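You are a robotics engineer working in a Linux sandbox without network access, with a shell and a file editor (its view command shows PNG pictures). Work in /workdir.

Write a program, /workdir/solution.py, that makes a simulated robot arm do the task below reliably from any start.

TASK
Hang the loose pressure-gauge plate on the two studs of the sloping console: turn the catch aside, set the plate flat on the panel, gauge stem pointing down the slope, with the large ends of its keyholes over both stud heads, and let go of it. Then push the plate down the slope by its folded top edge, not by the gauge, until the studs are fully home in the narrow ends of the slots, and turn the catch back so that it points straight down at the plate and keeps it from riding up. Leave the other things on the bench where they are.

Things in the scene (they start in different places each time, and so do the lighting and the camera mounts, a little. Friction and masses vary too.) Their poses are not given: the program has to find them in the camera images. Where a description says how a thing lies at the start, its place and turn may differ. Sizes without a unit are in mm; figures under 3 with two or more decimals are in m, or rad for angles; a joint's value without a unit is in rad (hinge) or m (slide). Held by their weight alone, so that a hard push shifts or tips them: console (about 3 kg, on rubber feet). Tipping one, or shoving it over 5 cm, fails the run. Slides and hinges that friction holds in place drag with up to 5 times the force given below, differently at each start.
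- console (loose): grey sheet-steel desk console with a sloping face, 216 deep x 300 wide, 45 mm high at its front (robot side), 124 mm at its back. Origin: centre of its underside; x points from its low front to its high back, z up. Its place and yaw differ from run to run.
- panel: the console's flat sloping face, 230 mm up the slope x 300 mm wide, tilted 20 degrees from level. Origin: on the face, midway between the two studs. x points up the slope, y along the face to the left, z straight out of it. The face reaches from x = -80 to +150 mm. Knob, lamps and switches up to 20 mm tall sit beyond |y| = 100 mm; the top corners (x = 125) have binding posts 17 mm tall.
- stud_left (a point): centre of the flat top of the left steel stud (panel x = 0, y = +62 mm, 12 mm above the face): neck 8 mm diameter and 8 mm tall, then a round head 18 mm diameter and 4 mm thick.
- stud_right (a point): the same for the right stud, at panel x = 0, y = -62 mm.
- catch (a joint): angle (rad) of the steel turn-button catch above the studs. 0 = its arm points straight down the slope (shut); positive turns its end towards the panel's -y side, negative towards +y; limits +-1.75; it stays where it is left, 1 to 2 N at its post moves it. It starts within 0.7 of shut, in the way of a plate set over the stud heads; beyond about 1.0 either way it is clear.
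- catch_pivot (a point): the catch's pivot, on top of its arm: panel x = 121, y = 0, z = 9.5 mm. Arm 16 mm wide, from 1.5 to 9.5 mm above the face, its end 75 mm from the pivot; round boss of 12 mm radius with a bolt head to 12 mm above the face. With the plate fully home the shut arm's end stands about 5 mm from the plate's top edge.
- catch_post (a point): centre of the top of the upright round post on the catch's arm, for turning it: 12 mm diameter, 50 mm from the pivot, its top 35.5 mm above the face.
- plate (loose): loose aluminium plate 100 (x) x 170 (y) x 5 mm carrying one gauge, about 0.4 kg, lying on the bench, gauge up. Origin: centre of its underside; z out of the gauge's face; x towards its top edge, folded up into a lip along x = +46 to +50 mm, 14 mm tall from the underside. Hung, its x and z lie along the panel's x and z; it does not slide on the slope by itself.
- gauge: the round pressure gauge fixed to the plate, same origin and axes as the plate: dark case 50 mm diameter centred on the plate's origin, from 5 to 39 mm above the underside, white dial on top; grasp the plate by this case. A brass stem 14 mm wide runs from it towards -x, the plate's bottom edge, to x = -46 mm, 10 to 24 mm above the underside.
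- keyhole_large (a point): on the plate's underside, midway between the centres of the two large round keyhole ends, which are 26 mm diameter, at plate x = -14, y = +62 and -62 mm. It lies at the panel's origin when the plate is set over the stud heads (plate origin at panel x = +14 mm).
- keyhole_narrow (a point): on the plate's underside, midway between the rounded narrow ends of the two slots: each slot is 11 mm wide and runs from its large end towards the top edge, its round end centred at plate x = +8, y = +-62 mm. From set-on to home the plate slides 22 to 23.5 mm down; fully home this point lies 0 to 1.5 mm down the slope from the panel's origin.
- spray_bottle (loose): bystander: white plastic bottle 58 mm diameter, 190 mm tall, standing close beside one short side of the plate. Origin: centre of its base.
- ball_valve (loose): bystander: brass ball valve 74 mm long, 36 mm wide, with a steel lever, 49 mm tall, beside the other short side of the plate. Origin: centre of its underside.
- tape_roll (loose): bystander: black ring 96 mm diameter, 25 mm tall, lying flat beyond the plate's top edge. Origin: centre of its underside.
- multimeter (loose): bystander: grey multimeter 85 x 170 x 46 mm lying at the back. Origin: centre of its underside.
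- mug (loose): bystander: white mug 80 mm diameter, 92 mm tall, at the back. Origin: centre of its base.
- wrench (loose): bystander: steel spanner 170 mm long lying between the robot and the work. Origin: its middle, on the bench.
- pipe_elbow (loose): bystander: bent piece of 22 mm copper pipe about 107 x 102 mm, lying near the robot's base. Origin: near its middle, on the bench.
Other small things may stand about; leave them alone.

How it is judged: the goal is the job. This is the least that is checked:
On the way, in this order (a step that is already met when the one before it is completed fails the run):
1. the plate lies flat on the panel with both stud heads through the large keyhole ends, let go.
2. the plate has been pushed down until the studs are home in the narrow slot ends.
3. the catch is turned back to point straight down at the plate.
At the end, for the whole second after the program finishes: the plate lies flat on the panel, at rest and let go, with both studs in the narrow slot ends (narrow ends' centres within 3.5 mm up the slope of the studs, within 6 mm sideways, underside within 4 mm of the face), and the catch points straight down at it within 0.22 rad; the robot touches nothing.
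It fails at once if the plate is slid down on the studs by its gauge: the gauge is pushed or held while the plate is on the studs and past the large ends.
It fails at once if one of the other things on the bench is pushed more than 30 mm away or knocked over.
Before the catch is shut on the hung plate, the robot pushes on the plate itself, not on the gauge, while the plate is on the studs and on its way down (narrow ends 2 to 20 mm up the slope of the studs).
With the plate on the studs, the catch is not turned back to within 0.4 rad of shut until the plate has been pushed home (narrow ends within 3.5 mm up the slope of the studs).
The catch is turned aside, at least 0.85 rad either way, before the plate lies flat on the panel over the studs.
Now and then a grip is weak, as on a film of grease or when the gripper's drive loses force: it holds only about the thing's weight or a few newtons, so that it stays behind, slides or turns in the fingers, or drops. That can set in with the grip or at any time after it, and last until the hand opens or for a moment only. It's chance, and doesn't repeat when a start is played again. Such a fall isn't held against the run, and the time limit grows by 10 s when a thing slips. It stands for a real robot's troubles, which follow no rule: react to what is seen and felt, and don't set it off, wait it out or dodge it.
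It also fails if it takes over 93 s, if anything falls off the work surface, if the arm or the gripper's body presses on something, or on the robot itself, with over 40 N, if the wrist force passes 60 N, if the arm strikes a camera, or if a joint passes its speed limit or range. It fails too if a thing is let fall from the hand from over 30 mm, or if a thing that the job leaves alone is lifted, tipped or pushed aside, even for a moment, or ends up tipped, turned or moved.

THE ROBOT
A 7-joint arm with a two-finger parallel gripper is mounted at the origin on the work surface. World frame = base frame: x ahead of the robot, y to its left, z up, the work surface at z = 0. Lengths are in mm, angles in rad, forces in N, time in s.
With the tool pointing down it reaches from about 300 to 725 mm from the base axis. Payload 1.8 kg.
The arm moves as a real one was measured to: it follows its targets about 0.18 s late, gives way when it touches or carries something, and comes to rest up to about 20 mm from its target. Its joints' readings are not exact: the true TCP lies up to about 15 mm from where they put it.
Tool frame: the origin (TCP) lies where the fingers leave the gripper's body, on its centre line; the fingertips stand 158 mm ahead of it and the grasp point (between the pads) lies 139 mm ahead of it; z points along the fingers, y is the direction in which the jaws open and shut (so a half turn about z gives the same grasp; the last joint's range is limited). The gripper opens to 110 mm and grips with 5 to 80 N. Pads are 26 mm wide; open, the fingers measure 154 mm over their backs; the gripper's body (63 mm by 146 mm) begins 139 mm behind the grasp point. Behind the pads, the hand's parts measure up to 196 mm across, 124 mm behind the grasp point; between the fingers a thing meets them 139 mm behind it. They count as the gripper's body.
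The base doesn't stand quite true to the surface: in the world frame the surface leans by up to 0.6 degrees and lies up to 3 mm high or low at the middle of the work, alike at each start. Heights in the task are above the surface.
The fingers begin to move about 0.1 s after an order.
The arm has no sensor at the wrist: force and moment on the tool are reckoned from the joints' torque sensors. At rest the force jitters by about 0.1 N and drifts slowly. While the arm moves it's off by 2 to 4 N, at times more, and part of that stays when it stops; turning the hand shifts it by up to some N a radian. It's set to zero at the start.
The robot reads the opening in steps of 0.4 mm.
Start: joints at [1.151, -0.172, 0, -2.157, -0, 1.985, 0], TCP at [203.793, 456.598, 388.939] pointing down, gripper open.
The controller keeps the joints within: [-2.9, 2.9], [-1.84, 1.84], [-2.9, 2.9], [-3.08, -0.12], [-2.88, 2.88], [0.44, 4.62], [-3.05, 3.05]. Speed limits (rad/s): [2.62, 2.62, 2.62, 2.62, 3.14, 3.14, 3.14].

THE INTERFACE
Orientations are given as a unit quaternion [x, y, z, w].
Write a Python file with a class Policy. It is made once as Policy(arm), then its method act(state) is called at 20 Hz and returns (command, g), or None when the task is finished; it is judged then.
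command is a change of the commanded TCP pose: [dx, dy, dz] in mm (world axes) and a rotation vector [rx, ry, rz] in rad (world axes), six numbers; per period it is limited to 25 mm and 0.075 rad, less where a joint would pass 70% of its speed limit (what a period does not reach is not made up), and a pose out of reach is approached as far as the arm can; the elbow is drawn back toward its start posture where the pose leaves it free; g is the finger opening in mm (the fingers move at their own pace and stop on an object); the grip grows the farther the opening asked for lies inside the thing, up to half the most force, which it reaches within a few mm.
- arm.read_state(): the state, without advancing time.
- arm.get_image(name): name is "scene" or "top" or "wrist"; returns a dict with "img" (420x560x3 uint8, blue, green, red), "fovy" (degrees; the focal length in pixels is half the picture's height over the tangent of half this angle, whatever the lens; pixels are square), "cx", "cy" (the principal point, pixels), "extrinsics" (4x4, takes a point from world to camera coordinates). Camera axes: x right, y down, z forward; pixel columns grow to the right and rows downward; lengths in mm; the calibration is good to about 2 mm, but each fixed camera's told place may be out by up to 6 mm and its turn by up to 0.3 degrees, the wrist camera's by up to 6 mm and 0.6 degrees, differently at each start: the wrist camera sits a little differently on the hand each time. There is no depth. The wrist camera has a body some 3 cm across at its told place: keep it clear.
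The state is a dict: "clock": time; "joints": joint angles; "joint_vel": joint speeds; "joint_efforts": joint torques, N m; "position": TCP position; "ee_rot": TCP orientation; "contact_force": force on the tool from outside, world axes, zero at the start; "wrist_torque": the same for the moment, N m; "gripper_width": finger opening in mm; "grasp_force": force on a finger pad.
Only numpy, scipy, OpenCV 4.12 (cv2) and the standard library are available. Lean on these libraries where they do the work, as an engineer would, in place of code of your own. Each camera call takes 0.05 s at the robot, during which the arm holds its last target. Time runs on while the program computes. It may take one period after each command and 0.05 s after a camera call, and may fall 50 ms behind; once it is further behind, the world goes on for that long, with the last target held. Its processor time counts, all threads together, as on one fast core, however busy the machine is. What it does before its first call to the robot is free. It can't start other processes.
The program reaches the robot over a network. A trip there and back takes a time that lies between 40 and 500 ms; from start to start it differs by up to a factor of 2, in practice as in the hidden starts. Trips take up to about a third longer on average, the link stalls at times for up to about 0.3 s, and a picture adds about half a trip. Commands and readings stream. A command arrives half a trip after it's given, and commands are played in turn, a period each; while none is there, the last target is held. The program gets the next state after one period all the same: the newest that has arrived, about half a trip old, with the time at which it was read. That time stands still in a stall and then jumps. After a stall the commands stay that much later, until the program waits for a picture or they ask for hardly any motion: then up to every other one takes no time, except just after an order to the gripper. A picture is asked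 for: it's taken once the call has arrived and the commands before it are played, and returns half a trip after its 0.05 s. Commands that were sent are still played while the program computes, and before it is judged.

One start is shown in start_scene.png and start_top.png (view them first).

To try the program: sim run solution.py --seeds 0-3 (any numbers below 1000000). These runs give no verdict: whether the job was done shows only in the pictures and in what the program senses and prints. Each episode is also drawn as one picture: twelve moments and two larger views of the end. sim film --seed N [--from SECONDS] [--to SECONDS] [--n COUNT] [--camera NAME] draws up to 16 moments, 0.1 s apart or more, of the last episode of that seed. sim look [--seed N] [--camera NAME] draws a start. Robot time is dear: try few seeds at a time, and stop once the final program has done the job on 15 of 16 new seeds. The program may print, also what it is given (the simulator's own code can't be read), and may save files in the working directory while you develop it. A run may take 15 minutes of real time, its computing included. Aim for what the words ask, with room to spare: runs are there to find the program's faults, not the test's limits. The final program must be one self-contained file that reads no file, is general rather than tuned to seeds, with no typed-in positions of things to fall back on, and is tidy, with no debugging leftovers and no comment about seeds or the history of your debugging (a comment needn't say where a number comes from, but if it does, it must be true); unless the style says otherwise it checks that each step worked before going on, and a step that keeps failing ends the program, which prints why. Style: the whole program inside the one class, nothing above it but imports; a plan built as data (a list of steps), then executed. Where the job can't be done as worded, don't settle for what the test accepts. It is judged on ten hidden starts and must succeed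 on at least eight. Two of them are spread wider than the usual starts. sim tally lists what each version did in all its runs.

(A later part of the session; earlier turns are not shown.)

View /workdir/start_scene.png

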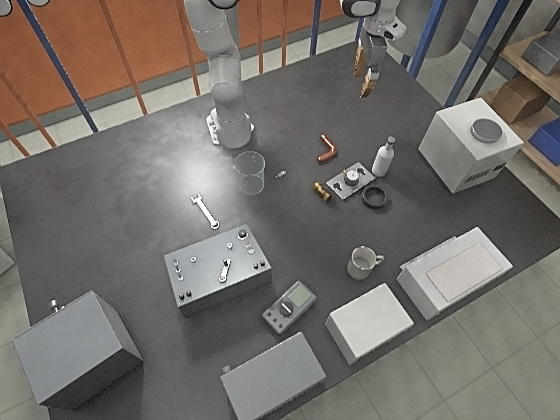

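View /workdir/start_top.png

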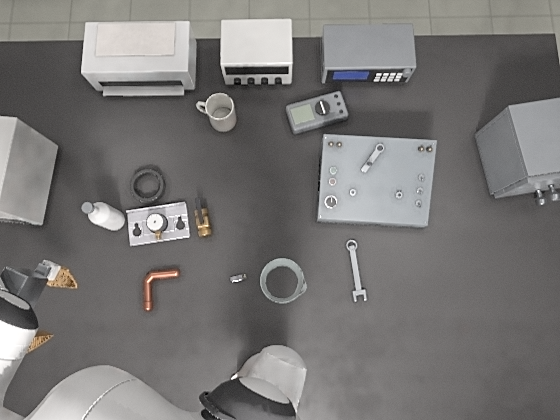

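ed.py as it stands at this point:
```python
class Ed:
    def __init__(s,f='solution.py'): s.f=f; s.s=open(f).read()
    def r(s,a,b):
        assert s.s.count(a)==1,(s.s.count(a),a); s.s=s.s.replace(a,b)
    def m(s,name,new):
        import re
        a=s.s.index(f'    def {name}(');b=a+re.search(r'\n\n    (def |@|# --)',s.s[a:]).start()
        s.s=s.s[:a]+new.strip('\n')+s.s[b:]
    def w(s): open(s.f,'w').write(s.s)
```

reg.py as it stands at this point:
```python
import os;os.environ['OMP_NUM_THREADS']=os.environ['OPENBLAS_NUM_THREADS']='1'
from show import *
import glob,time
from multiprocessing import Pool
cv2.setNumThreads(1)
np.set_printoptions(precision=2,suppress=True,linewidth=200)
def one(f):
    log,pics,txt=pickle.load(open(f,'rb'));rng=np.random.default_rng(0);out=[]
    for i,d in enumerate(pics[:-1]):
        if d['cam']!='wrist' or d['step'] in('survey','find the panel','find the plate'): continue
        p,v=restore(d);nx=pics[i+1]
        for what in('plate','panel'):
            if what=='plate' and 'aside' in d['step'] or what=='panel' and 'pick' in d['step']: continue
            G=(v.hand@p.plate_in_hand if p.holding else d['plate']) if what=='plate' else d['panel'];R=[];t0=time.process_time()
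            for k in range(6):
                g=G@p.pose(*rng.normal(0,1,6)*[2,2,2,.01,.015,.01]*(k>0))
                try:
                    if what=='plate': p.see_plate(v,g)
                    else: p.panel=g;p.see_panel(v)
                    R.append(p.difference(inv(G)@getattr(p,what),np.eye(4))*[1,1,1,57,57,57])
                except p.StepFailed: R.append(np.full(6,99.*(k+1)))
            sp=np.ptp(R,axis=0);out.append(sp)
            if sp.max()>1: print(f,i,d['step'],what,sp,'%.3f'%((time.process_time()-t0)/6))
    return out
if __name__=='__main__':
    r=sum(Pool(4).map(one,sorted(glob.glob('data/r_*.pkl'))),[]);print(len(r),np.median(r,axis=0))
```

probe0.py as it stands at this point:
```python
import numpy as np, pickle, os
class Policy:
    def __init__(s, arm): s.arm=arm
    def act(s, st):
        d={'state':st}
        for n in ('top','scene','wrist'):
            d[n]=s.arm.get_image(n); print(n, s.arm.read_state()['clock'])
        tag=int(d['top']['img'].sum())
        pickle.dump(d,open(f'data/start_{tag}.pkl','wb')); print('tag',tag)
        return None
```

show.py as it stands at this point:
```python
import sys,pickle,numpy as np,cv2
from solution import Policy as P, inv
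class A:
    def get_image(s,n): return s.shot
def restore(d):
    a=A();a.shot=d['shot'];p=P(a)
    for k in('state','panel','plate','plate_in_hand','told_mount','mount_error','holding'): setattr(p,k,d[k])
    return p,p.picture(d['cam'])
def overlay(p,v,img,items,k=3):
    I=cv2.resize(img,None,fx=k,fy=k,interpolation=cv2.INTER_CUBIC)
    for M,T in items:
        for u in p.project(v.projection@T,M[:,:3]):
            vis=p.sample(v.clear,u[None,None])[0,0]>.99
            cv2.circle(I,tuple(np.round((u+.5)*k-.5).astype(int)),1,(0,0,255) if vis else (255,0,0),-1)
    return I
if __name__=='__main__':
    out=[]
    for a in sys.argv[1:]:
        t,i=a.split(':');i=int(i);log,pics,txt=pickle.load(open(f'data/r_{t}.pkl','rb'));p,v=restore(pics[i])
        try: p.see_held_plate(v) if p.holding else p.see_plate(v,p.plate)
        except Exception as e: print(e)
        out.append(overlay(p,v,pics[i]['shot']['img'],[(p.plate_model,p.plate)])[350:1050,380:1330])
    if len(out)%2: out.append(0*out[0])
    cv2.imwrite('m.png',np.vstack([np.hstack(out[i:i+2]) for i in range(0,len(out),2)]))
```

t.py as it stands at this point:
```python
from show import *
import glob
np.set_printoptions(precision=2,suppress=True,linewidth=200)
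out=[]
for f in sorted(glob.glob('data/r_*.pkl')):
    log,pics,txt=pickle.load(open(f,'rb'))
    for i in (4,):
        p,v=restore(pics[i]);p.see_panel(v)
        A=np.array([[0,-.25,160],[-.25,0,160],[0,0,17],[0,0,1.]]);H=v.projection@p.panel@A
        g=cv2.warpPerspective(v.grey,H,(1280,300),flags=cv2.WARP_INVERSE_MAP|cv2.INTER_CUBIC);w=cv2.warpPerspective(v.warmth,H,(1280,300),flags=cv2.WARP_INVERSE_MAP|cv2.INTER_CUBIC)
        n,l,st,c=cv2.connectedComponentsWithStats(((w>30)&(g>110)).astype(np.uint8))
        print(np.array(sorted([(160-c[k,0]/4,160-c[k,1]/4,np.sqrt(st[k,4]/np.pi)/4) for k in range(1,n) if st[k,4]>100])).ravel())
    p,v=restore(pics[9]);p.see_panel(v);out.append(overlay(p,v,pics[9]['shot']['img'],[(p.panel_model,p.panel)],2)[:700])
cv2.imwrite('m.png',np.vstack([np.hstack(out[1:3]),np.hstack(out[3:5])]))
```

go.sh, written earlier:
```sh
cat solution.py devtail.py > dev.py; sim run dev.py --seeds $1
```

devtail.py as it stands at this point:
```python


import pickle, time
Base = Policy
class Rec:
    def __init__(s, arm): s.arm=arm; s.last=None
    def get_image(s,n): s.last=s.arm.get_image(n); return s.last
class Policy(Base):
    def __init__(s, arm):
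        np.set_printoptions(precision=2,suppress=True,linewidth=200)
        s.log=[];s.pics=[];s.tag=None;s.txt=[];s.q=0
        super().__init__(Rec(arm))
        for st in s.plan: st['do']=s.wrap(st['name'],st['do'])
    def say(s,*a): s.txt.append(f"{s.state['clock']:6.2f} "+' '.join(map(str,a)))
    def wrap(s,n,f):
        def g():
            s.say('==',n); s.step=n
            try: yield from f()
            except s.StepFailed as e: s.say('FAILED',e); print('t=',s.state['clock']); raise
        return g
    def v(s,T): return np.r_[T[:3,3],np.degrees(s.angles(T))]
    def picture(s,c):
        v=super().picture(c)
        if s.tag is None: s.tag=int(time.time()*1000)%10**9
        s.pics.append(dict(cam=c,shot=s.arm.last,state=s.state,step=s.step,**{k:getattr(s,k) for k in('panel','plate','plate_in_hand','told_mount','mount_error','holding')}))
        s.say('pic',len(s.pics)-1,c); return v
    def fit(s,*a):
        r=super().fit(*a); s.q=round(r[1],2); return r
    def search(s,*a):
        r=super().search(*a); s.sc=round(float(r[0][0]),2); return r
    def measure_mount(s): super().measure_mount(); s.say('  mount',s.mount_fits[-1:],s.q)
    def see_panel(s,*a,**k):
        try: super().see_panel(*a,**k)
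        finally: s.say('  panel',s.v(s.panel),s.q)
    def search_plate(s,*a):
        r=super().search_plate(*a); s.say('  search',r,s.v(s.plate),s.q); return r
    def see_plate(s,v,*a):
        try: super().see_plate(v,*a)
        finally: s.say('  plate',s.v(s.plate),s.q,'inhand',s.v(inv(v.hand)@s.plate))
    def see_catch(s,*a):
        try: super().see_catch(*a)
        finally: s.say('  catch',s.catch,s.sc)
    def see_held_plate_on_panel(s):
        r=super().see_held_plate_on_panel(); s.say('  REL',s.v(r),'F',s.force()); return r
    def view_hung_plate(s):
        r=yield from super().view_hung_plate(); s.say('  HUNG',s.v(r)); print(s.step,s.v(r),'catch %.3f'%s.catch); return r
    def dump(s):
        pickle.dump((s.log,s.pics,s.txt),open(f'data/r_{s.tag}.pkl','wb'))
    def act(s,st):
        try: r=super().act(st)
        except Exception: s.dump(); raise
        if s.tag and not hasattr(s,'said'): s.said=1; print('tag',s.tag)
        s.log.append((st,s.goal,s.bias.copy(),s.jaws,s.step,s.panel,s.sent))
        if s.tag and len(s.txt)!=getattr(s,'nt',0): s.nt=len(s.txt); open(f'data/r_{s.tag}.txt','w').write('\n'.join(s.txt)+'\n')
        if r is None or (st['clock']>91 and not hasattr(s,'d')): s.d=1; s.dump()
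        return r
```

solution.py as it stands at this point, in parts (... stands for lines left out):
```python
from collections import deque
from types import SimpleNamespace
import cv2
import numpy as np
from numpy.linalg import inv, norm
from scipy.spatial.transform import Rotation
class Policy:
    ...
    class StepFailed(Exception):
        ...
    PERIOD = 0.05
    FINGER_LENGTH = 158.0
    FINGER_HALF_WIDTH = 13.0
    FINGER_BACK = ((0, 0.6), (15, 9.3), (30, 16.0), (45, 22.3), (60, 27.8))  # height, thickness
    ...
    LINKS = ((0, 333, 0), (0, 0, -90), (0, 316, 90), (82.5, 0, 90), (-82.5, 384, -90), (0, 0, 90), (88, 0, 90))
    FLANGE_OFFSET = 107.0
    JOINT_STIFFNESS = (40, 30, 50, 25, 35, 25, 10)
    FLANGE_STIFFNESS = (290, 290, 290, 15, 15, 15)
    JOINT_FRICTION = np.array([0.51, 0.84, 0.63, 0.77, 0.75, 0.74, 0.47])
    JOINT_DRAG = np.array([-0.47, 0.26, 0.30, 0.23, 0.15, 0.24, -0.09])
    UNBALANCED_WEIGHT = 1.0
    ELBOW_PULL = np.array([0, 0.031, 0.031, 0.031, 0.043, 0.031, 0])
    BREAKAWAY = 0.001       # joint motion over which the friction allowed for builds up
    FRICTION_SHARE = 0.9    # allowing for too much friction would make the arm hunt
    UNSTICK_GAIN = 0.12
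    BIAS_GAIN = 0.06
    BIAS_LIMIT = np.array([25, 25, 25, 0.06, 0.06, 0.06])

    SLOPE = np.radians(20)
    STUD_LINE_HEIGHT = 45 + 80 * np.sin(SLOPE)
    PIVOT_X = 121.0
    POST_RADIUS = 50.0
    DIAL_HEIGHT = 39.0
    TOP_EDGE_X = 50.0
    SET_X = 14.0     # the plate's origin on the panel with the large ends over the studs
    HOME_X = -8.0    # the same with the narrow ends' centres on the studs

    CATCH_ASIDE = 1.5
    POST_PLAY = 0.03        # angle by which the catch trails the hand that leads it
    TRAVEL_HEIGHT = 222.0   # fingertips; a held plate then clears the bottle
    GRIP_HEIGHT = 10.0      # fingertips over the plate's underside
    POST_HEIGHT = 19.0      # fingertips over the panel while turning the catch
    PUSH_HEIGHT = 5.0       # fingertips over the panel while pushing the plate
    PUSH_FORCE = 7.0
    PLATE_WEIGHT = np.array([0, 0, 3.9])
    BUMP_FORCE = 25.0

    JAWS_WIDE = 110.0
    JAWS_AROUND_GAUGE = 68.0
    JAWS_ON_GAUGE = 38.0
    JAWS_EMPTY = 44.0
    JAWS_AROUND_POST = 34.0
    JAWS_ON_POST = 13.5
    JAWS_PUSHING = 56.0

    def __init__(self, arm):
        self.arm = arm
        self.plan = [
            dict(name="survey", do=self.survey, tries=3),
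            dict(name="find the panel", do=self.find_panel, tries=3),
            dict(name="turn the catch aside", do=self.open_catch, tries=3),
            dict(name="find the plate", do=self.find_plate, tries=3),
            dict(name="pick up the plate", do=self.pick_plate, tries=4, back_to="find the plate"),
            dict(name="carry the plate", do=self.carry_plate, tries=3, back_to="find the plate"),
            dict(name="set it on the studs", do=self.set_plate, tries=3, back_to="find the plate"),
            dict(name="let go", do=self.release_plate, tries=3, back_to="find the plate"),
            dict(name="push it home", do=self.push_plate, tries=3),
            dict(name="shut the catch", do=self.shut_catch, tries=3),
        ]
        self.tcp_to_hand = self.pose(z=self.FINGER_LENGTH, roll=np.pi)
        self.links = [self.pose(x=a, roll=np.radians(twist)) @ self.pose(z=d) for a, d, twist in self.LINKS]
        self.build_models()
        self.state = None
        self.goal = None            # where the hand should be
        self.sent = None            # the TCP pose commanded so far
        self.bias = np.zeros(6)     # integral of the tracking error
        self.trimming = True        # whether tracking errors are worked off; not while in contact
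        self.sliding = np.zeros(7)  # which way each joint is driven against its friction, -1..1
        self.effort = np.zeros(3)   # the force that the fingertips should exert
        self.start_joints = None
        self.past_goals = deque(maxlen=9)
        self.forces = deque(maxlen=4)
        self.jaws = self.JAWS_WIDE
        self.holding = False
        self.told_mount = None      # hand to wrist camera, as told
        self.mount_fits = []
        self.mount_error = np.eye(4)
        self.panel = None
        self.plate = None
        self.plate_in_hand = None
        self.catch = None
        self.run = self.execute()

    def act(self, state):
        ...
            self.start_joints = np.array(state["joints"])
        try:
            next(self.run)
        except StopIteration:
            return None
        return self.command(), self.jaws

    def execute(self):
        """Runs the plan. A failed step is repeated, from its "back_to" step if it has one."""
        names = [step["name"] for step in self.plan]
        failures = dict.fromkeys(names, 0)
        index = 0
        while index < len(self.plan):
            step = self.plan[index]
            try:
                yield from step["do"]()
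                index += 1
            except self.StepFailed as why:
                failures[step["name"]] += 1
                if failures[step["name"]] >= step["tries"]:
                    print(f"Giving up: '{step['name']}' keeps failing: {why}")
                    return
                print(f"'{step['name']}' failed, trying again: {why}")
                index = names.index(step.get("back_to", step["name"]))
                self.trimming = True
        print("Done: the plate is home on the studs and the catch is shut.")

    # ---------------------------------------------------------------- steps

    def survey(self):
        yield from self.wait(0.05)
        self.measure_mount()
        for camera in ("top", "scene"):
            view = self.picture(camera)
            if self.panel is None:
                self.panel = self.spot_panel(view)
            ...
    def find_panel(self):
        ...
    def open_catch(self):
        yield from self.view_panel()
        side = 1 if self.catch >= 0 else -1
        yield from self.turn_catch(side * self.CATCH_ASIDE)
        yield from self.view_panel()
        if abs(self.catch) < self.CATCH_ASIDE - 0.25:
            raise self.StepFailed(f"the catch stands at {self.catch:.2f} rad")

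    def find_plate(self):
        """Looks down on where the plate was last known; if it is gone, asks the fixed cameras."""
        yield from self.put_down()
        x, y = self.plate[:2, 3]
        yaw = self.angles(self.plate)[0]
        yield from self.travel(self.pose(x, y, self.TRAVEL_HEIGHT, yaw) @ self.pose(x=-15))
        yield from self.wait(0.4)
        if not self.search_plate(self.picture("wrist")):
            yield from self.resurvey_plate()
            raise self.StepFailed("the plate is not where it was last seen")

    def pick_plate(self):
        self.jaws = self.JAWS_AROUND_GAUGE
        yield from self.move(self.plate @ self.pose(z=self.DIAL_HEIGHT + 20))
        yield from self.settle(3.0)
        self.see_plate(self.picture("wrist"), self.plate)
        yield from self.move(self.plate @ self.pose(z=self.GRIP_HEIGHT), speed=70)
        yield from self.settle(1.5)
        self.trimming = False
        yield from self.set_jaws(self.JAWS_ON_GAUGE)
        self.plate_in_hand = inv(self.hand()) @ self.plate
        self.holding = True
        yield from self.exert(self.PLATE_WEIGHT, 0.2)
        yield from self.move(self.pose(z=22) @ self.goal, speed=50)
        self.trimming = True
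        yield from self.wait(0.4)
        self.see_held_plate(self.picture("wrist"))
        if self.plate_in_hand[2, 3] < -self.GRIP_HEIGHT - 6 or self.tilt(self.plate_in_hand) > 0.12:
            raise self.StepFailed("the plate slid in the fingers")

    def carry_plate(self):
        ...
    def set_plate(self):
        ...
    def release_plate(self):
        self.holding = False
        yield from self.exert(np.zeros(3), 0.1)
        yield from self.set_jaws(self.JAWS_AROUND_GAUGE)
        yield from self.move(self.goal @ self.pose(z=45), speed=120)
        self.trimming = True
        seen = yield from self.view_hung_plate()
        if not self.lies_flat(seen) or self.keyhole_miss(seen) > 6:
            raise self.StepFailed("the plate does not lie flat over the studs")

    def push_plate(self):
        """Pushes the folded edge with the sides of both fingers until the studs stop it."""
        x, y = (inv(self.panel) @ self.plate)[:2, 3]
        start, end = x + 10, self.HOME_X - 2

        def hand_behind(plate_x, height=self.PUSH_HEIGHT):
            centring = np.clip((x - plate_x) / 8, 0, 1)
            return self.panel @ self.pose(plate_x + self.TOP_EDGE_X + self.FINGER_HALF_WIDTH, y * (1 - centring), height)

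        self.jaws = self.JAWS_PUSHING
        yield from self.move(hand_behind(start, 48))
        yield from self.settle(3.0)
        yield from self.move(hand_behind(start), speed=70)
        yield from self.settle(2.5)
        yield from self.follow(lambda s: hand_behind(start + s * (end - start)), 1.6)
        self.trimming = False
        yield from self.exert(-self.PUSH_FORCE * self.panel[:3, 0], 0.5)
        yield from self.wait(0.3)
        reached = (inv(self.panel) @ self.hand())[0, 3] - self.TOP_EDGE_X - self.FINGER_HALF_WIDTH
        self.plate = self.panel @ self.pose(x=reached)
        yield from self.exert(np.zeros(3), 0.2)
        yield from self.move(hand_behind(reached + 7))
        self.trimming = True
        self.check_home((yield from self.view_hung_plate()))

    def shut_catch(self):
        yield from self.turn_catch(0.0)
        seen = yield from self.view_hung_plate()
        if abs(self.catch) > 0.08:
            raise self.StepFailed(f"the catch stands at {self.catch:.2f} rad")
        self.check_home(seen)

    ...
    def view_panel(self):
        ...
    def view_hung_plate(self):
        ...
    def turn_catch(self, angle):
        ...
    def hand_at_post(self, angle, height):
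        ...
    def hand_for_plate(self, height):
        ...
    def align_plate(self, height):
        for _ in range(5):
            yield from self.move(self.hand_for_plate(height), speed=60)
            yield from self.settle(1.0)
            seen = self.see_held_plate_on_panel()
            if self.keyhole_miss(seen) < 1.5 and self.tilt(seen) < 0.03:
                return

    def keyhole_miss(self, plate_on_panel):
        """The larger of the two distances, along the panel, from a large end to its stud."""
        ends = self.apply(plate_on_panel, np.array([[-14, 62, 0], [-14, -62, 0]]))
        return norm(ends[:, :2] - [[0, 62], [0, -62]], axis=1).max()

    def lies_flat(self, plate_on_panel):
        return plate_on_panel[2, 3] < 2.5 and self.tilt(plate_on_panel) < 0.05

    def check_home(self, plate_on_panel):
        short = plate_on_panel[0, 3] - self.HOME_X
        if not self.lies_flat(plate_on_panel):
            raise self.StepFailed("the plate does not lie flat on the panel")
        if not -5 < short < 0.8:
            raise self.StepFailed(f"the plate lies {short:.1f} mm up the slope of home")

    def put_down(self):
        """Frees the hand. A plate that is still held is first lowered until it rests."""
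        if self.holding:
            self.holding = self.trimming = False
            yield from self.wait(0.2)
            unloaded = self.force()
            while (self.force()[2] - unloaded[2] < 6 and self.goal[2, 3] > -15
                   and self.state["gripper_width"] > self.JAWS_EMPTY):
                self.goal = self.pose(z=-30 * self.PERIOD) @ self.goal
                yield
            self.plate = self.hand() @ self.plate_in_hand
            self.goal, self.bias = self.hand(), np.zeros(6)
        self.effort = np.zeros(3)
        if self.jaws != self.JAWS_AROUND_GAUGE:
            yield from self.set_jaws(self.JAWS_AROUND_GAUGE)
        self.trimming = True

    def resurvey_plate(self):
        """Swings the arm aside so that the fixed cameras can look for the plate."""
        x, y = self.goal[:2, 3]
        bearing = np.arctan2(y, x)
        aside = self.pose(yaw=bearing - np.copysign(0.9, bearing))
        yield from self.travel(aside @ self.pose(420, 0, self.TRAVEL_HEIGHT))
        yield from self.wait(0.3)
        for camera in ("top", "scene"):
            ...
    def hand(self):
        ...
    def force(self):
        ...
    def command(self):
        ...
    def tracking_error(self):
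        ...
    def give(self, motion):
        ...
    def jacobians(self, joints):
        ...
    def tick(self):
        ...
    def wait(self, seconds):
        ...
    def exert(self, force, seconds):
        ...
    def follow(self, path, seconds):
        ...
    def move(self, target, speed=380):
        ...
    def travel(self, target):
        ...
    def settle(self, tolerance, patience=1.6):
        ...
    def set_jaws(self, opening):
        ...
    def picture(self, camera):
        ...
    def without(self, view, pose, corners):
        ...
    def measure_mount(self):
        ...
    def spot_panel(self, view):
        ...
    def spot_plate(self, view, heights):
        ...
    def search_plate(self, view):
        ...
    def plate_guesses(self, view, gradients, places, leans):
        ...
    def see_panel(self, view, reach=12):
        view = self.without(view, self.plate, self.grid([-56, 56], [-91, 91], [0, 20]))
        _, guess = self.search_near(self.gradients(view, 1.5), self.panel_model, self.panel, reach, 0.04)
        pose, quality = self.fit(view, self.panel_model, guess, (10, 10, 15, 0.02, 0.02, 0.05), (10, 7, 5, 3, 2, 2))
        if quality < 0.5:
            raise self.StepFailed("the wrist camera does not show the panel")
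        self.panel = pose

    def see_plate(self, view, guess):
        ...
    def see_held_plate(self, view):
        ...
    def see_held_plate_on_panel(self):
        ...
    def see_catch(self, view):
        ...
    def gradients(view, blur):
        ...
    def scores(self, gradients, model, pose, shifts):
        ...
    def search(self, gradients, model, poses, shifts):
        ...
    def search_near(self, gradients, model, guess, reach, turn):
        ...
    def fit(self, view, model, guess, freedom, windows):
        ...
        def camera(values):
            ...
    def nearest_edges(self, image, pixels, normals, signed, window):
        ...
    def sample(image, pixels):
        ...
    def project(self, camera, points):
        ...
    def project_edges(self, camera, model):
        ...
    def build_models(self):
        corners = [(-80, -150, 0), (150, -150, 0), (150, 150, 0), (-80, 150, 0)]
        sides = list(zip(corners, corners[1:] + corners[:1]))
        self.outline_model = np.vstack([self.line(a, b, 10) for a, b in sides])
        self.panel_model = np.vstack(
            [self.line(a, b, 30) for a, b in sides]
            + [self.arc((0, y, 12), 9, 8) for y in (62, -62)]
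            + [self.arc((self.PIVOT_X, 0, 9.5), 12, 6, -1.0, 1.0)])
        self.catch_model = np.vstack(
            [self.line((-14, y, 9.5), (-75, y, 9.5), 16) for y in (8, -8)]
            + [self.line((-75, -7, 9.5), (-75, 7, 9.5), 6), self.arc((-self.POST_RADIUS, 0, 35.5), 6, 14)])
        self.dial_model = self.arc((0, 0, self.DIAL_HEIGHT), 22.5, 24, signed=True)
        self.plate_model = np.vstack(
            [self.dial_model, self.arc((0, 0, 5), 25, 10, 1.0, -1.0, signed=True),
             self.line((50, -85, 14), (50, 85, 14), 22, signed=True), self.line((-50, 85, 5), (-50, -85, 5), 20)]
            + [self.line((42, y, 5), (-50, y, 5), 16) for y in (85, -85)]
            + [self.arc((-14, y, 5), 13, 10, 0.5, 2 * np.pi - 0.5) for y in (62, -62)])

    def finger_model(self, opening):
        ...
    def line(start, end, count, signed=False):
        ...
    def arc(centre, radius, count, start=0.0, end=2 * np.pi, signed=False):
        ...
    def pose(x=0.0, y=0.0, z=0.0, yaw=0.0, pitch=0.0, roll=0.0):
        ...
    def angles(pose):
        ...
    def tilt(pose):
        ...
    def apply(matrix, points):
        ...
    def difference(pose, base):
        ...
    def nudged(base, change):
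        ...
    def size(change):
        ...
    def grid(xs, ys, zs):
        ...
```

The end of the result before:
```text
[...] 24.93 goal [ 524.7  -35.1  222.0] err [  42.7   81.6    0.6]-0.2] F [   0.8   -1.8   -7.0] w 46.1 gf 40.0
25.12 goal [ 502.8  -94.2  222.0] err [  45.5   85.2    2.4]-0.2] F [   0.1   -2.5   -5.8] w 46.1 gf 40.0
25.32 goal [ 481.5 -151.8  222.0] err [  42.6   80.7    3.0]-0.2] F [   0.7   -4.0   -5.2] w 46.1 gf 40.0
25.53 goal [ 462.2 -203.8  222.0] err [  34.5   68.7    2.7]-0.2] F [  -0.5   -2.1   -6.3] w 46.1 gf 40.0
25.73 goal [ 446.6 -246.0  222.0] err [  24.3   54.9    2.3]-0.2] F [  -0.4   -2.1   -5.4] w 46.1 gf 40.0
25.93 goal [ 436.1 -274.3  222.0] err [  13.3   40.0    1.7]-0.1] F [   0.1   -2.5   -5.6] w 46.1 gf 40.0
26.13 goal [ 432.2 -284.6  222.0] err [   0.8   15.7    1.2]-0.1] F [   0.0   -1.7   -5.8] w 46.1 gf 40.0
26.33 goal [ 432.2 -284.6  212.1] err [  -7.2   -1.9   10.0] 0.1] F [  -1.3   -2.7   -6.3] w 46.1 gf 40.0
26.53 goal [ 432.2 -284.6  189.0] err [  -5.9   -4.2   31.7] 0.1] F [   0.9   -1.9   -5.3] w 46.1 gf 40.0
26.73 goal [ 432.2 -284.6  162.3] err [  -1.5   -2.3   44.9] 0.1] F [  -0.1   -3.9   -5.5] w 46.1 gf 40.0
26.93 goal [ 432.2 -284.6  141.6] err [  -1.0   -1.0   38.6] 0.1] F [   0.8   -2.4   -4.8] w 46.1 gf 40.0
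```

```bash
cd /workdir; python3 - <<'E'
from ed import Ed
e=Ed()
a=e.s.index('        self.plan = [');b=e.s.index('        self.tcp_to_hand =')
e.s=e.s[:a]+'''        fetch_again = dict(recover=self.put_down, back_to="find the plate")
        self.plan = [
            dict(name="survey", do=self.survey, tries=3),
            dict(name="find the panel", do=self.find_panel, tries=3),
            dict(name="turn the catch aside", do=self.open_catch, tries=3),
            dict(name="find the plate", do=self.find_plate, tries=3, recover=self.resurvey_plate),
            dict(name="pick up the plate", do=self.pick_plate, tries=4, unless=self.lies_on_studs, **fetch_again),
            dict(name="carry the plate", do=self.carry_plate, tries=3, unless=self.lies_on_studs, **fetch_again),
            dict(name="set it on the studs", do=self.set_plate, tries=3, unless=self.lies_on_studs, **fetch_again),
            dict(name="let go", do=self.release_plate, tries=3, **fetch_again),
            dict(name="push it home", do=self.push_plate, tries=3, recover=self.view_hung_plate),
            dict(name="shut the catch", do=self.shut_catch, tries=3, recover=self.view_hung_plate),
        ]
'''+e.s[b:]
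e.m('execute','''
    def execute(self):
        """Runs the plan. After a failure it does the step's "recover", then repeats it or goes "back_to"."""
        names = [step["name"] for step in self.plan]
        failures = dict.fromkeys(names, 0)
        index, recover = 0, None
        while index < len(self.plan):
            step = self.plan[index]
            try:
                if recover:
                    yield from recover()
                if not ("unless" in step and step["unless"]()):
                    yield from step["do"]()
                index, recover = index + 1, None
            except self.StepFailed as why:
                failures[step["name"]] += 1
                if failures[step["name"]] >= step["tries"]:
                    print(f"Giving up: '{step['name']}' keeps failing: {why}")
                    return
                print(f"'{step['name']}' failed, trying again: {why}")
                index, recover = names.index(step.get("back_to", step["name"])), step.get("recover")
                self.trimming = True
        print("Done: the plate is home on the studs and the catch is shut.")
''')
e.m('find_plate','''
    def find_plate(self):
        """Looks down on where the plate was last known to be."""
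        x, y = self.plate[:2, 3]
        yield from self.travel(self.pose(x, y, self.TRAVEL_HEIGHT, self.angles(self.plate)[0]) @ self.pose(x=-15))
        self.jaws = self.JAWS_WIDE
        yield from self.wait(0.5)
        view = self.picture("wrist")
        found = self.search_plate(view, (x, y), 60, [-10, 10], [0])
        if found is None:
            found = self.search_plate(view, (x, y), 180, [0, 35, 70, 105], self.LEANS)
        if found is None:
            raise self.StepFailed("the plate is not to be seen, gauge up, where it last was")
        self.plate = found
        if norm(self.plate[:3, 3] - self.panel[:3, 3]) < 40:
            self.see_panel(view)
''')
e.r("self.move(self.pose(z=22) @ self.goal, speed=50)","self.move(self.goal @ self.pose(z=22), speed=50)")
e.r('''        seen = yield from self.view_hung_plate()
        if not self.lies_flat(seen) or self.keyhole_miss(seen) > 6:
''','''        yield from self.view_hung_plate()
        if not self.lies_on_studs():
''')
e.r('''    def check_home(''','''    def lies_on_studs(self):
        seen = inv(self.panel) @ self.plate
        x, y = seen[:2, 3]
        return (not self.holding and self.lies_flat(seen) and self.HOME_X - 5 < x < self.SET_X + 7
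                and abs(y) < 7 and abs(self.angles(seen)[0]) < 0.1)

    def check_home(''')
e.r("plate_on_panel[2, 3] < 2.5 and","abs(plate_on_panel[2, 3]) < 3.0 and")
e.m('put_down','''
    def put_down(self):
        """Frees the hand. A plate that is still held is first lowered until it rests."""
        if self.holding:
            self.holding = self.trimming = False
            yield from self.wait(0.2)
            unloaded = self.force()
            while self.state["gripper_width"] > self.JAWS_EMPTY:
                held_up = self.hand()[2, 3] - self.goal[2, 3]
                if held_up > 40 or (held_up > 18 and self.force()[2] - unloaded[2] > 5):
                    break
                self.goal = self.pose(z=-30 * self.PERIOD) @ self.goal
                yield
            self.goal = self.hand()
            self.plate = self.goal @ self.plate_in_hand
        self.effort = np.zeros(3)
        yield from self.set_jaws(self.JAWS_AROUND_GAUGE)
        yield from self.move(self.goal @ self.pose(z=35))
        self.trimming = True
''')
e.m('search_plate','''
    def search_plate(self, view, centre, reach, heights, leans):
        """The plate's pose from the wrist camera, however it is turned, or None."""
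        span = np.arange(-reach, reach + 1, 3)
        places = self.grid(centre[0] + span, centre[1] + span, np.add(heights, self.DIAL_HEIGHT))
        guesses = self.plate_guesses(view, self.gradients(view, 1.5), places, leans)
        pose, quality = max((self.fit_plate(view, guess) for guess in guesses[:2 * len(leans)]),
                            key=lambda found: found[1], default=(None, 0))
        return pose if quality > self.GOOD_FIT else None
''')
e.m('see_plate','''
    def fit_plate(self, view, guess):
        """The lip's top and foot are easily confused, so the best of several fits is taken."""
        pose, quality = guess, 0
        for pitch, windows in ((0, (5, 3)), (0, (10, 7, 5, 3)), (-0.06, (4, 3)), (0.06, (4, 3))):
            start = pose @ self.pose(z=self.DIAL_HEIGHT, pitch=pitch) @ self.pose(z=-self.DIAL_HEIGHT)
            found = self.fit(view, self.plate_model, start, (15, 15, 25, 0.15, 0.15, 0.15), (*windows, 2, 2))
            if found[1] > quality:
                pose, quality = found
        return pose, quality

    def see_plate(self, view, guess):
        _, near = self.search_near(self.gradients(view, 1.0), self.plate_model, guess, 12, 0.04)
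        pose, quality = self.fit_plate(view, near)
        if quality < self.GOOD_FIT:
            pose = self.search_plate(view, guess[:2, 3], 45, guess[2, 3] + np.arange(-30, 11, 10), self.LEANS)
        if pose is None:
            raise self.StepFailed("the wrist camera does not show the plate where it should be")
        self.plate = pose
''')
e.r('''        if quality < 0.5:
            raise self.StepFailed("the wrist camera does not show the panel")''','''        if quality < self.GOOD_FIT:
            raise self.StepFailed("the wrist camera does not show the panel")''')
e.r("    JAWS_WIDE =","    GOOD_FIT = 0.62         # share of a model's visible edges that must be found in the picture\n    LEANS = np.arange(-0.5, 0.51, 0.25)     # tried for a plate that has slipped or fallen\n\n    JAWS_WIDE =")
e.r("TRAVEL_HEIGHT = 222.0","TRAVEL_HEIGHT = 235.0")
e.r("JAWS_ON_GAUGE = 38.0","JAWS_ON_GAUGE = 34.0");e.r("JAWS_EMPTY = 44.0","JAWS_EMPTY = 39.0")
e.r('''            + [self.arc((0, y, 12), 9, 8) for y in (62, -62)]
''','''            + [self.arc((0, y, 12), 9, 8) for y in (62, -62)]
            + [self.arc((125, y, 16.6), 3.5, 8, signed=True) for y in (130, 108, -108, -130)]
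''')
e.w()
E
sed -i "s/s.say('  search',r,s.v(s.plate),s.q)/s.say('  search',None if r is None else s.v(r),s.q)/" devtail.py
sed -i "s/^    def search(s,\*a):/    def fit_plate(s,*a):\n        r=super().fit_plate(*a); s.q=round(r[1],2); return r\n&/" devtail.py
python3 reg.py; sim run probe0.py --seeds 10-39 | grep -c ran
cat > t.py <<'E'
from show import *
import glob,time
np.set_printoptions(precision=2,suppress=True,linewidth=200)
class Q(P):
    def search_near(s,*a):
        r=super().search_near(*a);s.sc.append(round(float(r[0]),2));return r
    def fit(s,*a):
        r=super().fit(*a);s.q=r[1];return r
for f in sorted(glob.glob('data/start_*')):
    d=pickle.load(open(f,'rb'));a=A();p=Q(a);p.state=d['state'];a.shot=d['wrist'];p.measure_mount();o=[f[11:-4],p.mount_error[:3,3].round(1),round(p.q,2)];R=[]
    for c in('top','scene'):
        a.shot=d[c];v=p.picture(c);p.sc=[];C=p.spot_panel(v);s1=max(p.sc);p.sc=[];L=p.spot_plate(v,[0])
        R.append(np.concatenate([np.r_[T[:2,3],np.degrees(p.angles(T)[0])] if T is not None else [999]*3 for T in(C,L)]));o+=[s1,p.sc]
    print(*o,R[0].astype(int),(R[1]-R[0]).astype(int))
E
python3 t.py
```

```text
84 [0.02 0.05 0.03 0.05 0.05 0.01]
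30
74294710 [2.1 1.3 5.5] 0.86 0.62 [0.78] 0.62 [] [ 504 -230   -7  576  317  -39] [   5   -4    0  422  681 1038]
74555953 [-2.3  4.5  2.5] 0.89 0.62 [0.73] 0.6 [0.71] [ 477 -204    9  468  298   -3] [ 5 -9  1  4 -3 -1]
76461289 [-2.3 -0.6  2.6] 0.89 0.65 [0.75] 0.54 [0.77] [ 537 -215    8  622  222   23] [-1  2  0  0  1 -1]
76654143 [-3.2  1.3  4.6] 0.9 0.63 [0.71] 0.61 [0.38] [ 451 -403   -3  537   76   23] [  3  13   0 461 922 975]
76760417 [-2.2  4.6  2.3] 0.88 0.68 [0.73] 0.57 [0.8] [ 402  199   -3  456 -204   40] [ 5  0  0  6 -4 -1]
77100586 [0.3 6.2 5.2] 0.79 0.68 [0.72] 0.51 [0.83] [ 395  283  -10  432 -258  -28] [-1  2  0  3  0  0]
78115568 [-1.2  1.9 -3.3] 0.81 0.66 [0.81] 0.58 [] [ 423 -364    4  484   81  -75] [   0    4    0  514  917 1074]
78522094 [ 0.3 -2.9  4.3] 0.88 0.62 [0.79] 0.58 [] [ 525 -208   -4  459  232  -55] [  -7    0    0  539  766 1054]
79555572 [-2.4  0.7  0.1] 0.88 0.72 [0.75] 0.59 [0.8] [ 417  283    2  487 -312  -47] [7 5 0 7 0 0]
80853119 [2.  0.  3.8] 0.84 0.66 [0.74] 0.56 [] [ 464  119   -9  498 -215  -61] [ -11   -1    0  500 1214 1060]
82670190 [-3.2 -0.3  5.7] 0.84 0.65 [0.74] 0.62 [0.72] [ 456 -316   -9  498  242   22] [ 4  1  0  6  0 -1]
82872716 [-2.6 -0.5  3.4] 0.92 0.62 [0.72] 0.69 [0.84] [ 552   63    3  492 -317  -14] [ -8  -7   0  -5 -12  -1]
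82940294 [-1.3 -0.2  7.3] 0.73 0.6 [0.74] 0.53 [] [ 521  291   -8  467 -304  -52] [  -4   10    0  531 1303 1051]
83111817 [ 1.3 -1.5 -0.8] 0.87 0.7 [0.72] 0.6 [0.78] [ 444  141   -2  502 -209   61] [-1 10  0  3  7 -1]
83282136 [ 2.1 -1.9  2.7] 0.86 0.71 [0.75] 0.56 [0.8] [ 401 -325   -4  430  237  -12] [3 4 0 7 3 3]
83543943 [-4.1 -0.5  1.4] 0.9 0.64 [0.76] 0.59 [0.81] [ 539  168   -9  584 -282  -61] [-11   6   1  -5   6   1]
83563146 [-1.   4.1  1.1] 0.9 0.7 [0.73] 0.58 [0.76] [ 386 -337   -9  531  118   -4] [-12  -5   0  -8  -3   0]
83970439 [ 3.2 -4.1  3.3] 0.85 0.61 [0.71] 0.67 [0.81] [ 538 -231   -1  666  140  -50] [-12  -3   1 -14   0   1]
84315469 [ 5.6  1.2 -0.6] 0.84 0.65 [0.77] 0.64 [0.81] [ 547 -265   -5  604  121    5] [-1  2 -1  0  2  0]
84529564 [0.3 0.2 6. ] 0.68 0.64 [0.73] 0.64 [0.8] [ 435 -322    0  422  162   73] [0 2 0 6 1 0]
84889500 [ 0.5 -3.5 -1. ] 0.91 0.66 [0.77] 0.65 [0.82] [ 450 -327   -4  622  271  -31] [-1  7  0  0  6  1]
84896504 [ 4.9  5.3 -0.1] 0.87 0.67 [0.8] 0.64 [] [ 450 -345    0  591  185  -68] [   2   -9    0  407  813 1067]
85041700 [-2.8  4.1  1.3] 0.84 0.68 [0.81] 0.57 [0.72] [ 494  200   -8  514 -311   48] [1 7 0 6 4 0]
85453572 [0.7 1.9 5.1] 0.85 0.63 [0.77] 0.64 [0.81] [ 532 -270   -4  417  298   28] [ -8  -9   0  -5 -10   0]
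85472117 [-1.9 -0.5 -1. ] 0.82 0.69 [0.78] 0.63 [0.71] [ 517 -230    3  573  214   66] [-5  8  0 -4  6 -1]
85708212 [-4.5  2.1  4.7] 0.78 0.67 [0.74] 0.64 [0.8] [ 532  173    4  486 -335  -66] [ 6  6  1 10  2  1]
86083133 [0.2 0.7 4.5] 0.77 0.65 [0.77] 0.62 [0.84] [ 438 -281    1  581  143  -42] [-1  4  0  0  3  1]
86123748 [ 3.2  2.9 -1.1] 0.89 0.62 [0.76] 0.54 [0.77] [ 411  269  -11  527 -261   60] [ 0  1  0  2  0 -1]
86272187 [-3.5  2.5  1.8] 0.9 0.64 [0.78] 0.56 [0.79] [ 434  197    3  486 -320   64] [ 0  4  0  1  0 -1]
87665778 [-4.6 -1.6 -0.6] 0.76 0.64 [0.74] 0.69 [0.74] [ 520   53    0  513 -261  -75] [ 0 -2  0  4 -3  1]
88258113 [3.5 1.3 5.7] 0.9 0.66 [0.72] 0.6 [] [ 472  196   -3  381 -300   -5] [   8   -5    0  617 1299 1004]
89987098 [-3.2 -0.7 -0.6] 0.85 0.62 [0.73] 0.64 [0.8] [ 381 -308    9  450  207   64] [ 0 -7  1  1 -6 -1]
90126440 [-3.2 -0.7  3.1] 0.89 0.66 [0.76] 0.56 [0.78] [ 445  205  -11  512 -256   41] [-14   6   0  -9  -1  -1]
90405302 [-2.9 -0.1  5.3] 0.79 0.67 [0.78] 0.61 [0.81] [ 548  113   -5  586 -300   -6] [ 5 -2  0  9 -6  0]
```

```bash
cd /workdir; sh go.sh 10-17 | grep -v drawn
```

```text
seed 10: ran (56.25 s, 0.08 s of it while the program computed)
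  peaks (forces smoothed over 0.04 s; joint_speed as a share of its limit): {'wrist_N': 8.48, 'joint_speed': 0.5}
  printed:
    tag 219161780
    let go [14.2  -0.65 -0.12  0.01  0.17 -0.21] catch -1.584
    push it home [-9.14 -1.2  -0.19  0.14  0.09 -0.3 ] catch -1.584
    shut the catch [-9.2  -1.   -0.2   0.06  0.15 -0.36] catch 0.036
    Done: the plate is home on the studs and the catch is shut.
seed 11: ran (53.06 s, 0.1 s of it while the program computed)
  peaks (forces smoothed over 0.04 s; joint_speed as a share of its limit): {'wrist_N': 7.93, 'joint_speed': 0.41}
  printed:
    tag 219161678
    let go [13.09  0.05 -0.73  0.06  1.19  0.17] catch 1.440
    push it home [-9.94 -0.83 -1.02 -0.2   1.04  0.24] catch 1.440
    shut the catch [-9.85 -0.95 -0.62 -0.1   1.13  0.28] catch 0.000
    Done: the plate is home on the studs and the catch is shut.
seed 12: ran (56.72 s, 0.14 s of it while the program computed)
  peaks (forces smoothed over 0.04 s; joint_speed as a share of its limit): {'wrist_N': 10.09, 'joint_speed': 0.38}
  printed:
    tag 219161644
    let go [13.55  0.52  0.46  0.01 -0.32  0.23] catch 1.452
    push it home [-8.81  0.82  0.54 -0.05 -0.56  0.21] catch 1.452
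    shut the catch [-8.9   0.69  0.5  -0.12 -0.42  0.28] catch 0.036
    Done: the plate is home on the studs and the catch is shut.
seed 13: ran (53.93 s, 0.17 s of it while the program computed)
  peaks (forces smoothed over 0.04 s; joint_speed as a share of its limit): {'wrist_N': 8.22, 'joint_speed': 0.46}
  printed:
    tag 219161397
    let go [13.24  0.11  0.13  0.07  0.15  0.38] catch -1.488
    push it home [-9.31  0.49  0.14 -0.18 -0.06  0.58] catch -1.488
    shut the catch [-9.45  0.45  0.09 -0.25  0.08  0.6 ] catch -0.012
    Done: the plate is home on the studs and the catch is shut.
seed 14: ran (55.23 s, 0.14 s of it while the program computed)
  peaks (forces smoothed over 0.04 s; joint_speed as a share of its limit): {'wrist_N': 9.19, 'joint_speed': 0.44}
  printed:
    tag 219233692
    let go [13.66  0.4  -0.02 -0.17 -0.48  0.33] catch -1.476
    push it home [-9.09  1.11  0.05 -0.13 -0.54  0.21] catch -1.476
    shut the catch [-9.01  0.81 -0.12 -0.09 -0.83  0.34] catch 0.000
    Done: the plate is home on the studs and the catch is shut.
seed 15: ran (54.28 s, 0.15 s of it while the program computed)
  peaks (forces smoothed over 0.04 s; joint_speed as a share of its limit): {'wrist_N': 8.6, 'joint_speed': 0.35}
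  printed:
    tag 219238137
    let go [13.4  -0.6  -0.04 -0.18  0.84  0.73] catch -1.548
    push it home [-9.13 -1.06  0.17 -0.22  0.21  0.83] catch -1.560
    shut the catch [-9.32 -1.1   0.15 -0.23  0.63  0.98] catch -0.036
    Done: the plate is home on the studs and the catch is shut.
seed 16: ran (57.9 s, 0.06 s of it while the program computed)
  peaks (forces smoothed over 0.04 s; joint_speed as a share of its limit): {'wrist_N': 9.9, 'joint_speed': 0.33}
  printed:
    tag 219239803
    let go [12.71  0.58 -0.23 -0.19 -0.18  0.37] catch 1.524
    push it home [-9.29  0.84 -0.16 -0.16 -0.1   0.31] catch 1.524
    shut the catch [-9.04  0.79 -0.19 -0.22 -0.38  0.35] catch 0.012
    Done: the plate is home on the studs and the catch is shut.
seed 17: ran (51.46 s, 0.09 s of it while the program computed)
  peaks (forces smoothed over 0.04 s; joint_speed as a share of its limit): {'wrist_N': 8.1, 'joint_speed': 0.34}
  printed:
    tag 219241961
    let go [14.18 -0.55 -0.42 -0.1  -0.06 -0.18] catch -1.488
    push it home [-9.17 -0.86 -0.27  0.09  0.05 -0.32] catch -1.488
    shut the catch [-9.12 -0.85 -0.24  0.08 -0.01 -0.31] catch -0.024
    Done: the plate is home on the studs and the catch is shut.
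8 run
```

```bash
cd /workdir; python3 - <<'E'
from ed import Ed
e=Ed()
e.r("    SET_X = 14.0     # the plate's origin on the panel with the large ends over the studs\n    HOME_X = -8.0    # the same with the narrow ends' centres on the studs",
"    SET_X = 15.0     # the plate's origin on the panel: large ends over the studs, 1 mm to spare from the slots\n    HOME_X = -8.0    # the plate's origin with the narrow ends' centres on the studs")
e.m('keyhole_miss','''
    def keyhole_miss(self, plate_on_panel):
        """The larger of the two large ends' distances, along the panel, from where they should be set."""
        ends = np.array([[-14, 62, 0], [-14, -62, 0]])
        return norm((self.apply(plate_on_panel, ends) - ends)[:, :2] - [self.SET_X, 0], axis=1).max()
''')
e.w()
d=Ed('devtail.py')
d.r("        if r is None or","""        if r is None: s.picture('top')
        if r is not None and DROP and s.step=='carry the plate':
            if not hasattr(s,'td'): s.td=st['clock']+np.random.default_rng(int(s.pics[1]['shot']['img'].sum())).uniform(*DROP); print('forced drop after %.2f s of carry'%(s.td-st['clock']))
            if s.td<st['clock']<s.td+.3: r=(r[0],56); s.say('DROP',s.v(s.hand()))
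        if r is None or""")
d.r("Base = Policy","Base = Policy\nDROP=None")
d.w()
E
cat solution.py devtail.py | sed 's/^DROP=None/DROP=(0.5,4.6)/' > droptest.py; sim run droptest.py --seeds 18-23
```

```text
seed 18: ran (64.08 s, 0.56 s of it while the program computed)
  peaks (forces smoothed over 0.04 s; joint_speed as a share of its limit): {'wrist_N': 8.89, 'joint_speed': 0.43}
  printed:
    tag 219494330
    forced drop after 2.77 s of carry
    t= 26.625
    'carry the plate' failed, trying again: the plate is not between the fingers
    let go [14.36 -0.21 -0.17 -0.07  0.17 -0.05] catch -1.452
    push it home [-9.23  0.26  0.13 -0.01  0.01  0.1 ] catch -1.452
    shut the catch [-9.33  0.44  0.02 -0.12  0.2   0.15] catch 0.012
    Done: the plate is home on the studs and the catch is shut.
seed 19: ran (65.69 s, 0.12 s of it while the program computed)
  peaks (forces smoothed over 0.04 s; joint_speed as a share of its limit): {'wrist_N': 8.49, 'joint_speed': 0.36}
  printed:
    tag 219493973
    forced drop after 1.20 s of carry
    t= 26.4667
    'carry the plate' failed, trying again: the plate is not between the fingers
    let go [14.55  0.6  -0.86  0.08  0.2  -0.09] catch 1.500
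    push it home [-9.58  0.69 -0.09 -0.02  0.86 -0.07] catch 1.500
    shut the catch [-9.72  0.39 -1.06 -0.04  0.32  0.22] catch 0.024
    Done: the plate is home on the studs and the catch is shut.
seed 20: ran (63.61 s, 0.08 s of it while the program computed)
  peaks (forces smoothed over 0.04 s; joint_speed as a share of its limit): {'wrist_N': 8.7, 'joint_speed': 0.45}
  printed:
    tag 219493345
    forced drop after 0.90 s of carry
    t= 25.0833
    'carry the plate' failed, trying again: the plate is not between the fingers
    let go [13.28  0.52 -0.76 -0.07  0.67  0.25] catch -1.440
    push it home [-9.92 -0.01 -0.81 -0.09  0.89  0.28] catch -1.440
    shut the catch [-9.95 -0.01 -0.64 -0.02  1.07  0.2 ] catch -0.036
    Done: the plate is home on the studs and the catch is shut.
seed 21: ran (38.78 s, 1.07 s of it while the program computed)
  peaks (forces smoothed over 0.04 s; joint_speed as a share of its limit): {'wrist_N': 5.31, 'joint_speed': 0.33}
  printed:
    tag 219493259
    forced drop after 2.48 s of carry
    t= 24.125
    'carry the plate' failed, trying again: the plate is not between the fingers
    t= 26.425
    'find the plate' failed, trying again: the plate is not to be seen, gauge up, where it last was
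    t= 31.6667
    'find the plate' failed, trying again: the plate is not to be seen, gauge up, where it last was
    t= 36.9333
    Giving up: 'find the plate' keeps failing: the plate is not to be seen, gauge up, where it last was
seed 22: ran (52.13 s, 1.07 s of it while the program computed)
  peaks (forces smoothed over 0.04 s; joint_speed as a share of its limit): {'wrist_N': 4.81, 'joint_speed': 0.44}
  printed:
    tag 219551108
    t= 24.175
    'pick up the plate' failed, trying again: the plate is not between the fingers
    forced drop after 2.66 s of carry
    t= 36.625
    'carry the plate' failed, trying again: the plate is not between the fingers
    t= 38.9667
    'find the plate' failed, trying again: the plate is not to be seen, gauge up, where it last was
    t= 44.4833
    'find the plate' failed, trying again: the plate is not to be seen, gauge up, where it last was
    t= 50.2083
    Giving up: 'find the plate' keeps failing: the plate is not to be seen, gauge up, where it last was
seed 23: ran (71.87 s, 0.38 s of it while the program computed)
  peaks (forces smoothed over 0.04 s; joint_speed as a share of its limit): {'wrist_N': 7.35, 'joint_speed': 0.7}
  printed:
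    tag 219594128
    forced drop after 4.17 s of carry
    t= 28.925
    'carry the plate' failed, trying again: the plate is not between the fingers
    t= 31.525
    'find the plate' failed, trying again: the plate is not to be seen, gauge up, where it last was
    let go [12.13 -0.48 -0.22 -0.08  0.08 -0.36] catch 1.560
    push it home [-9.35 -0.73 -0.24  0.03  0.16 -0.27] catch 1.560
    shut the catch [-9.33 -0.75 -0.14  0.08  0.21 -0.27] catch 0.000
    Done: the plate is home on the studs and the catch is shut.
seed 18 drawn, picture: /workdir/pics/film_56_18.png
seed 19 drawn, picture: /workdir/pics/film_56_19.png
seed 20 drawn, picture: /workdir/pics/film_56_20.png
seed 21 drawn, picture: /workdir/pics/film_56_21.png
seed 22 drawn, picture: /workdir/pics/film_56_22.png
seed 23 drawn, picture: /workdir/pics/film_56_23.png
6 run
```

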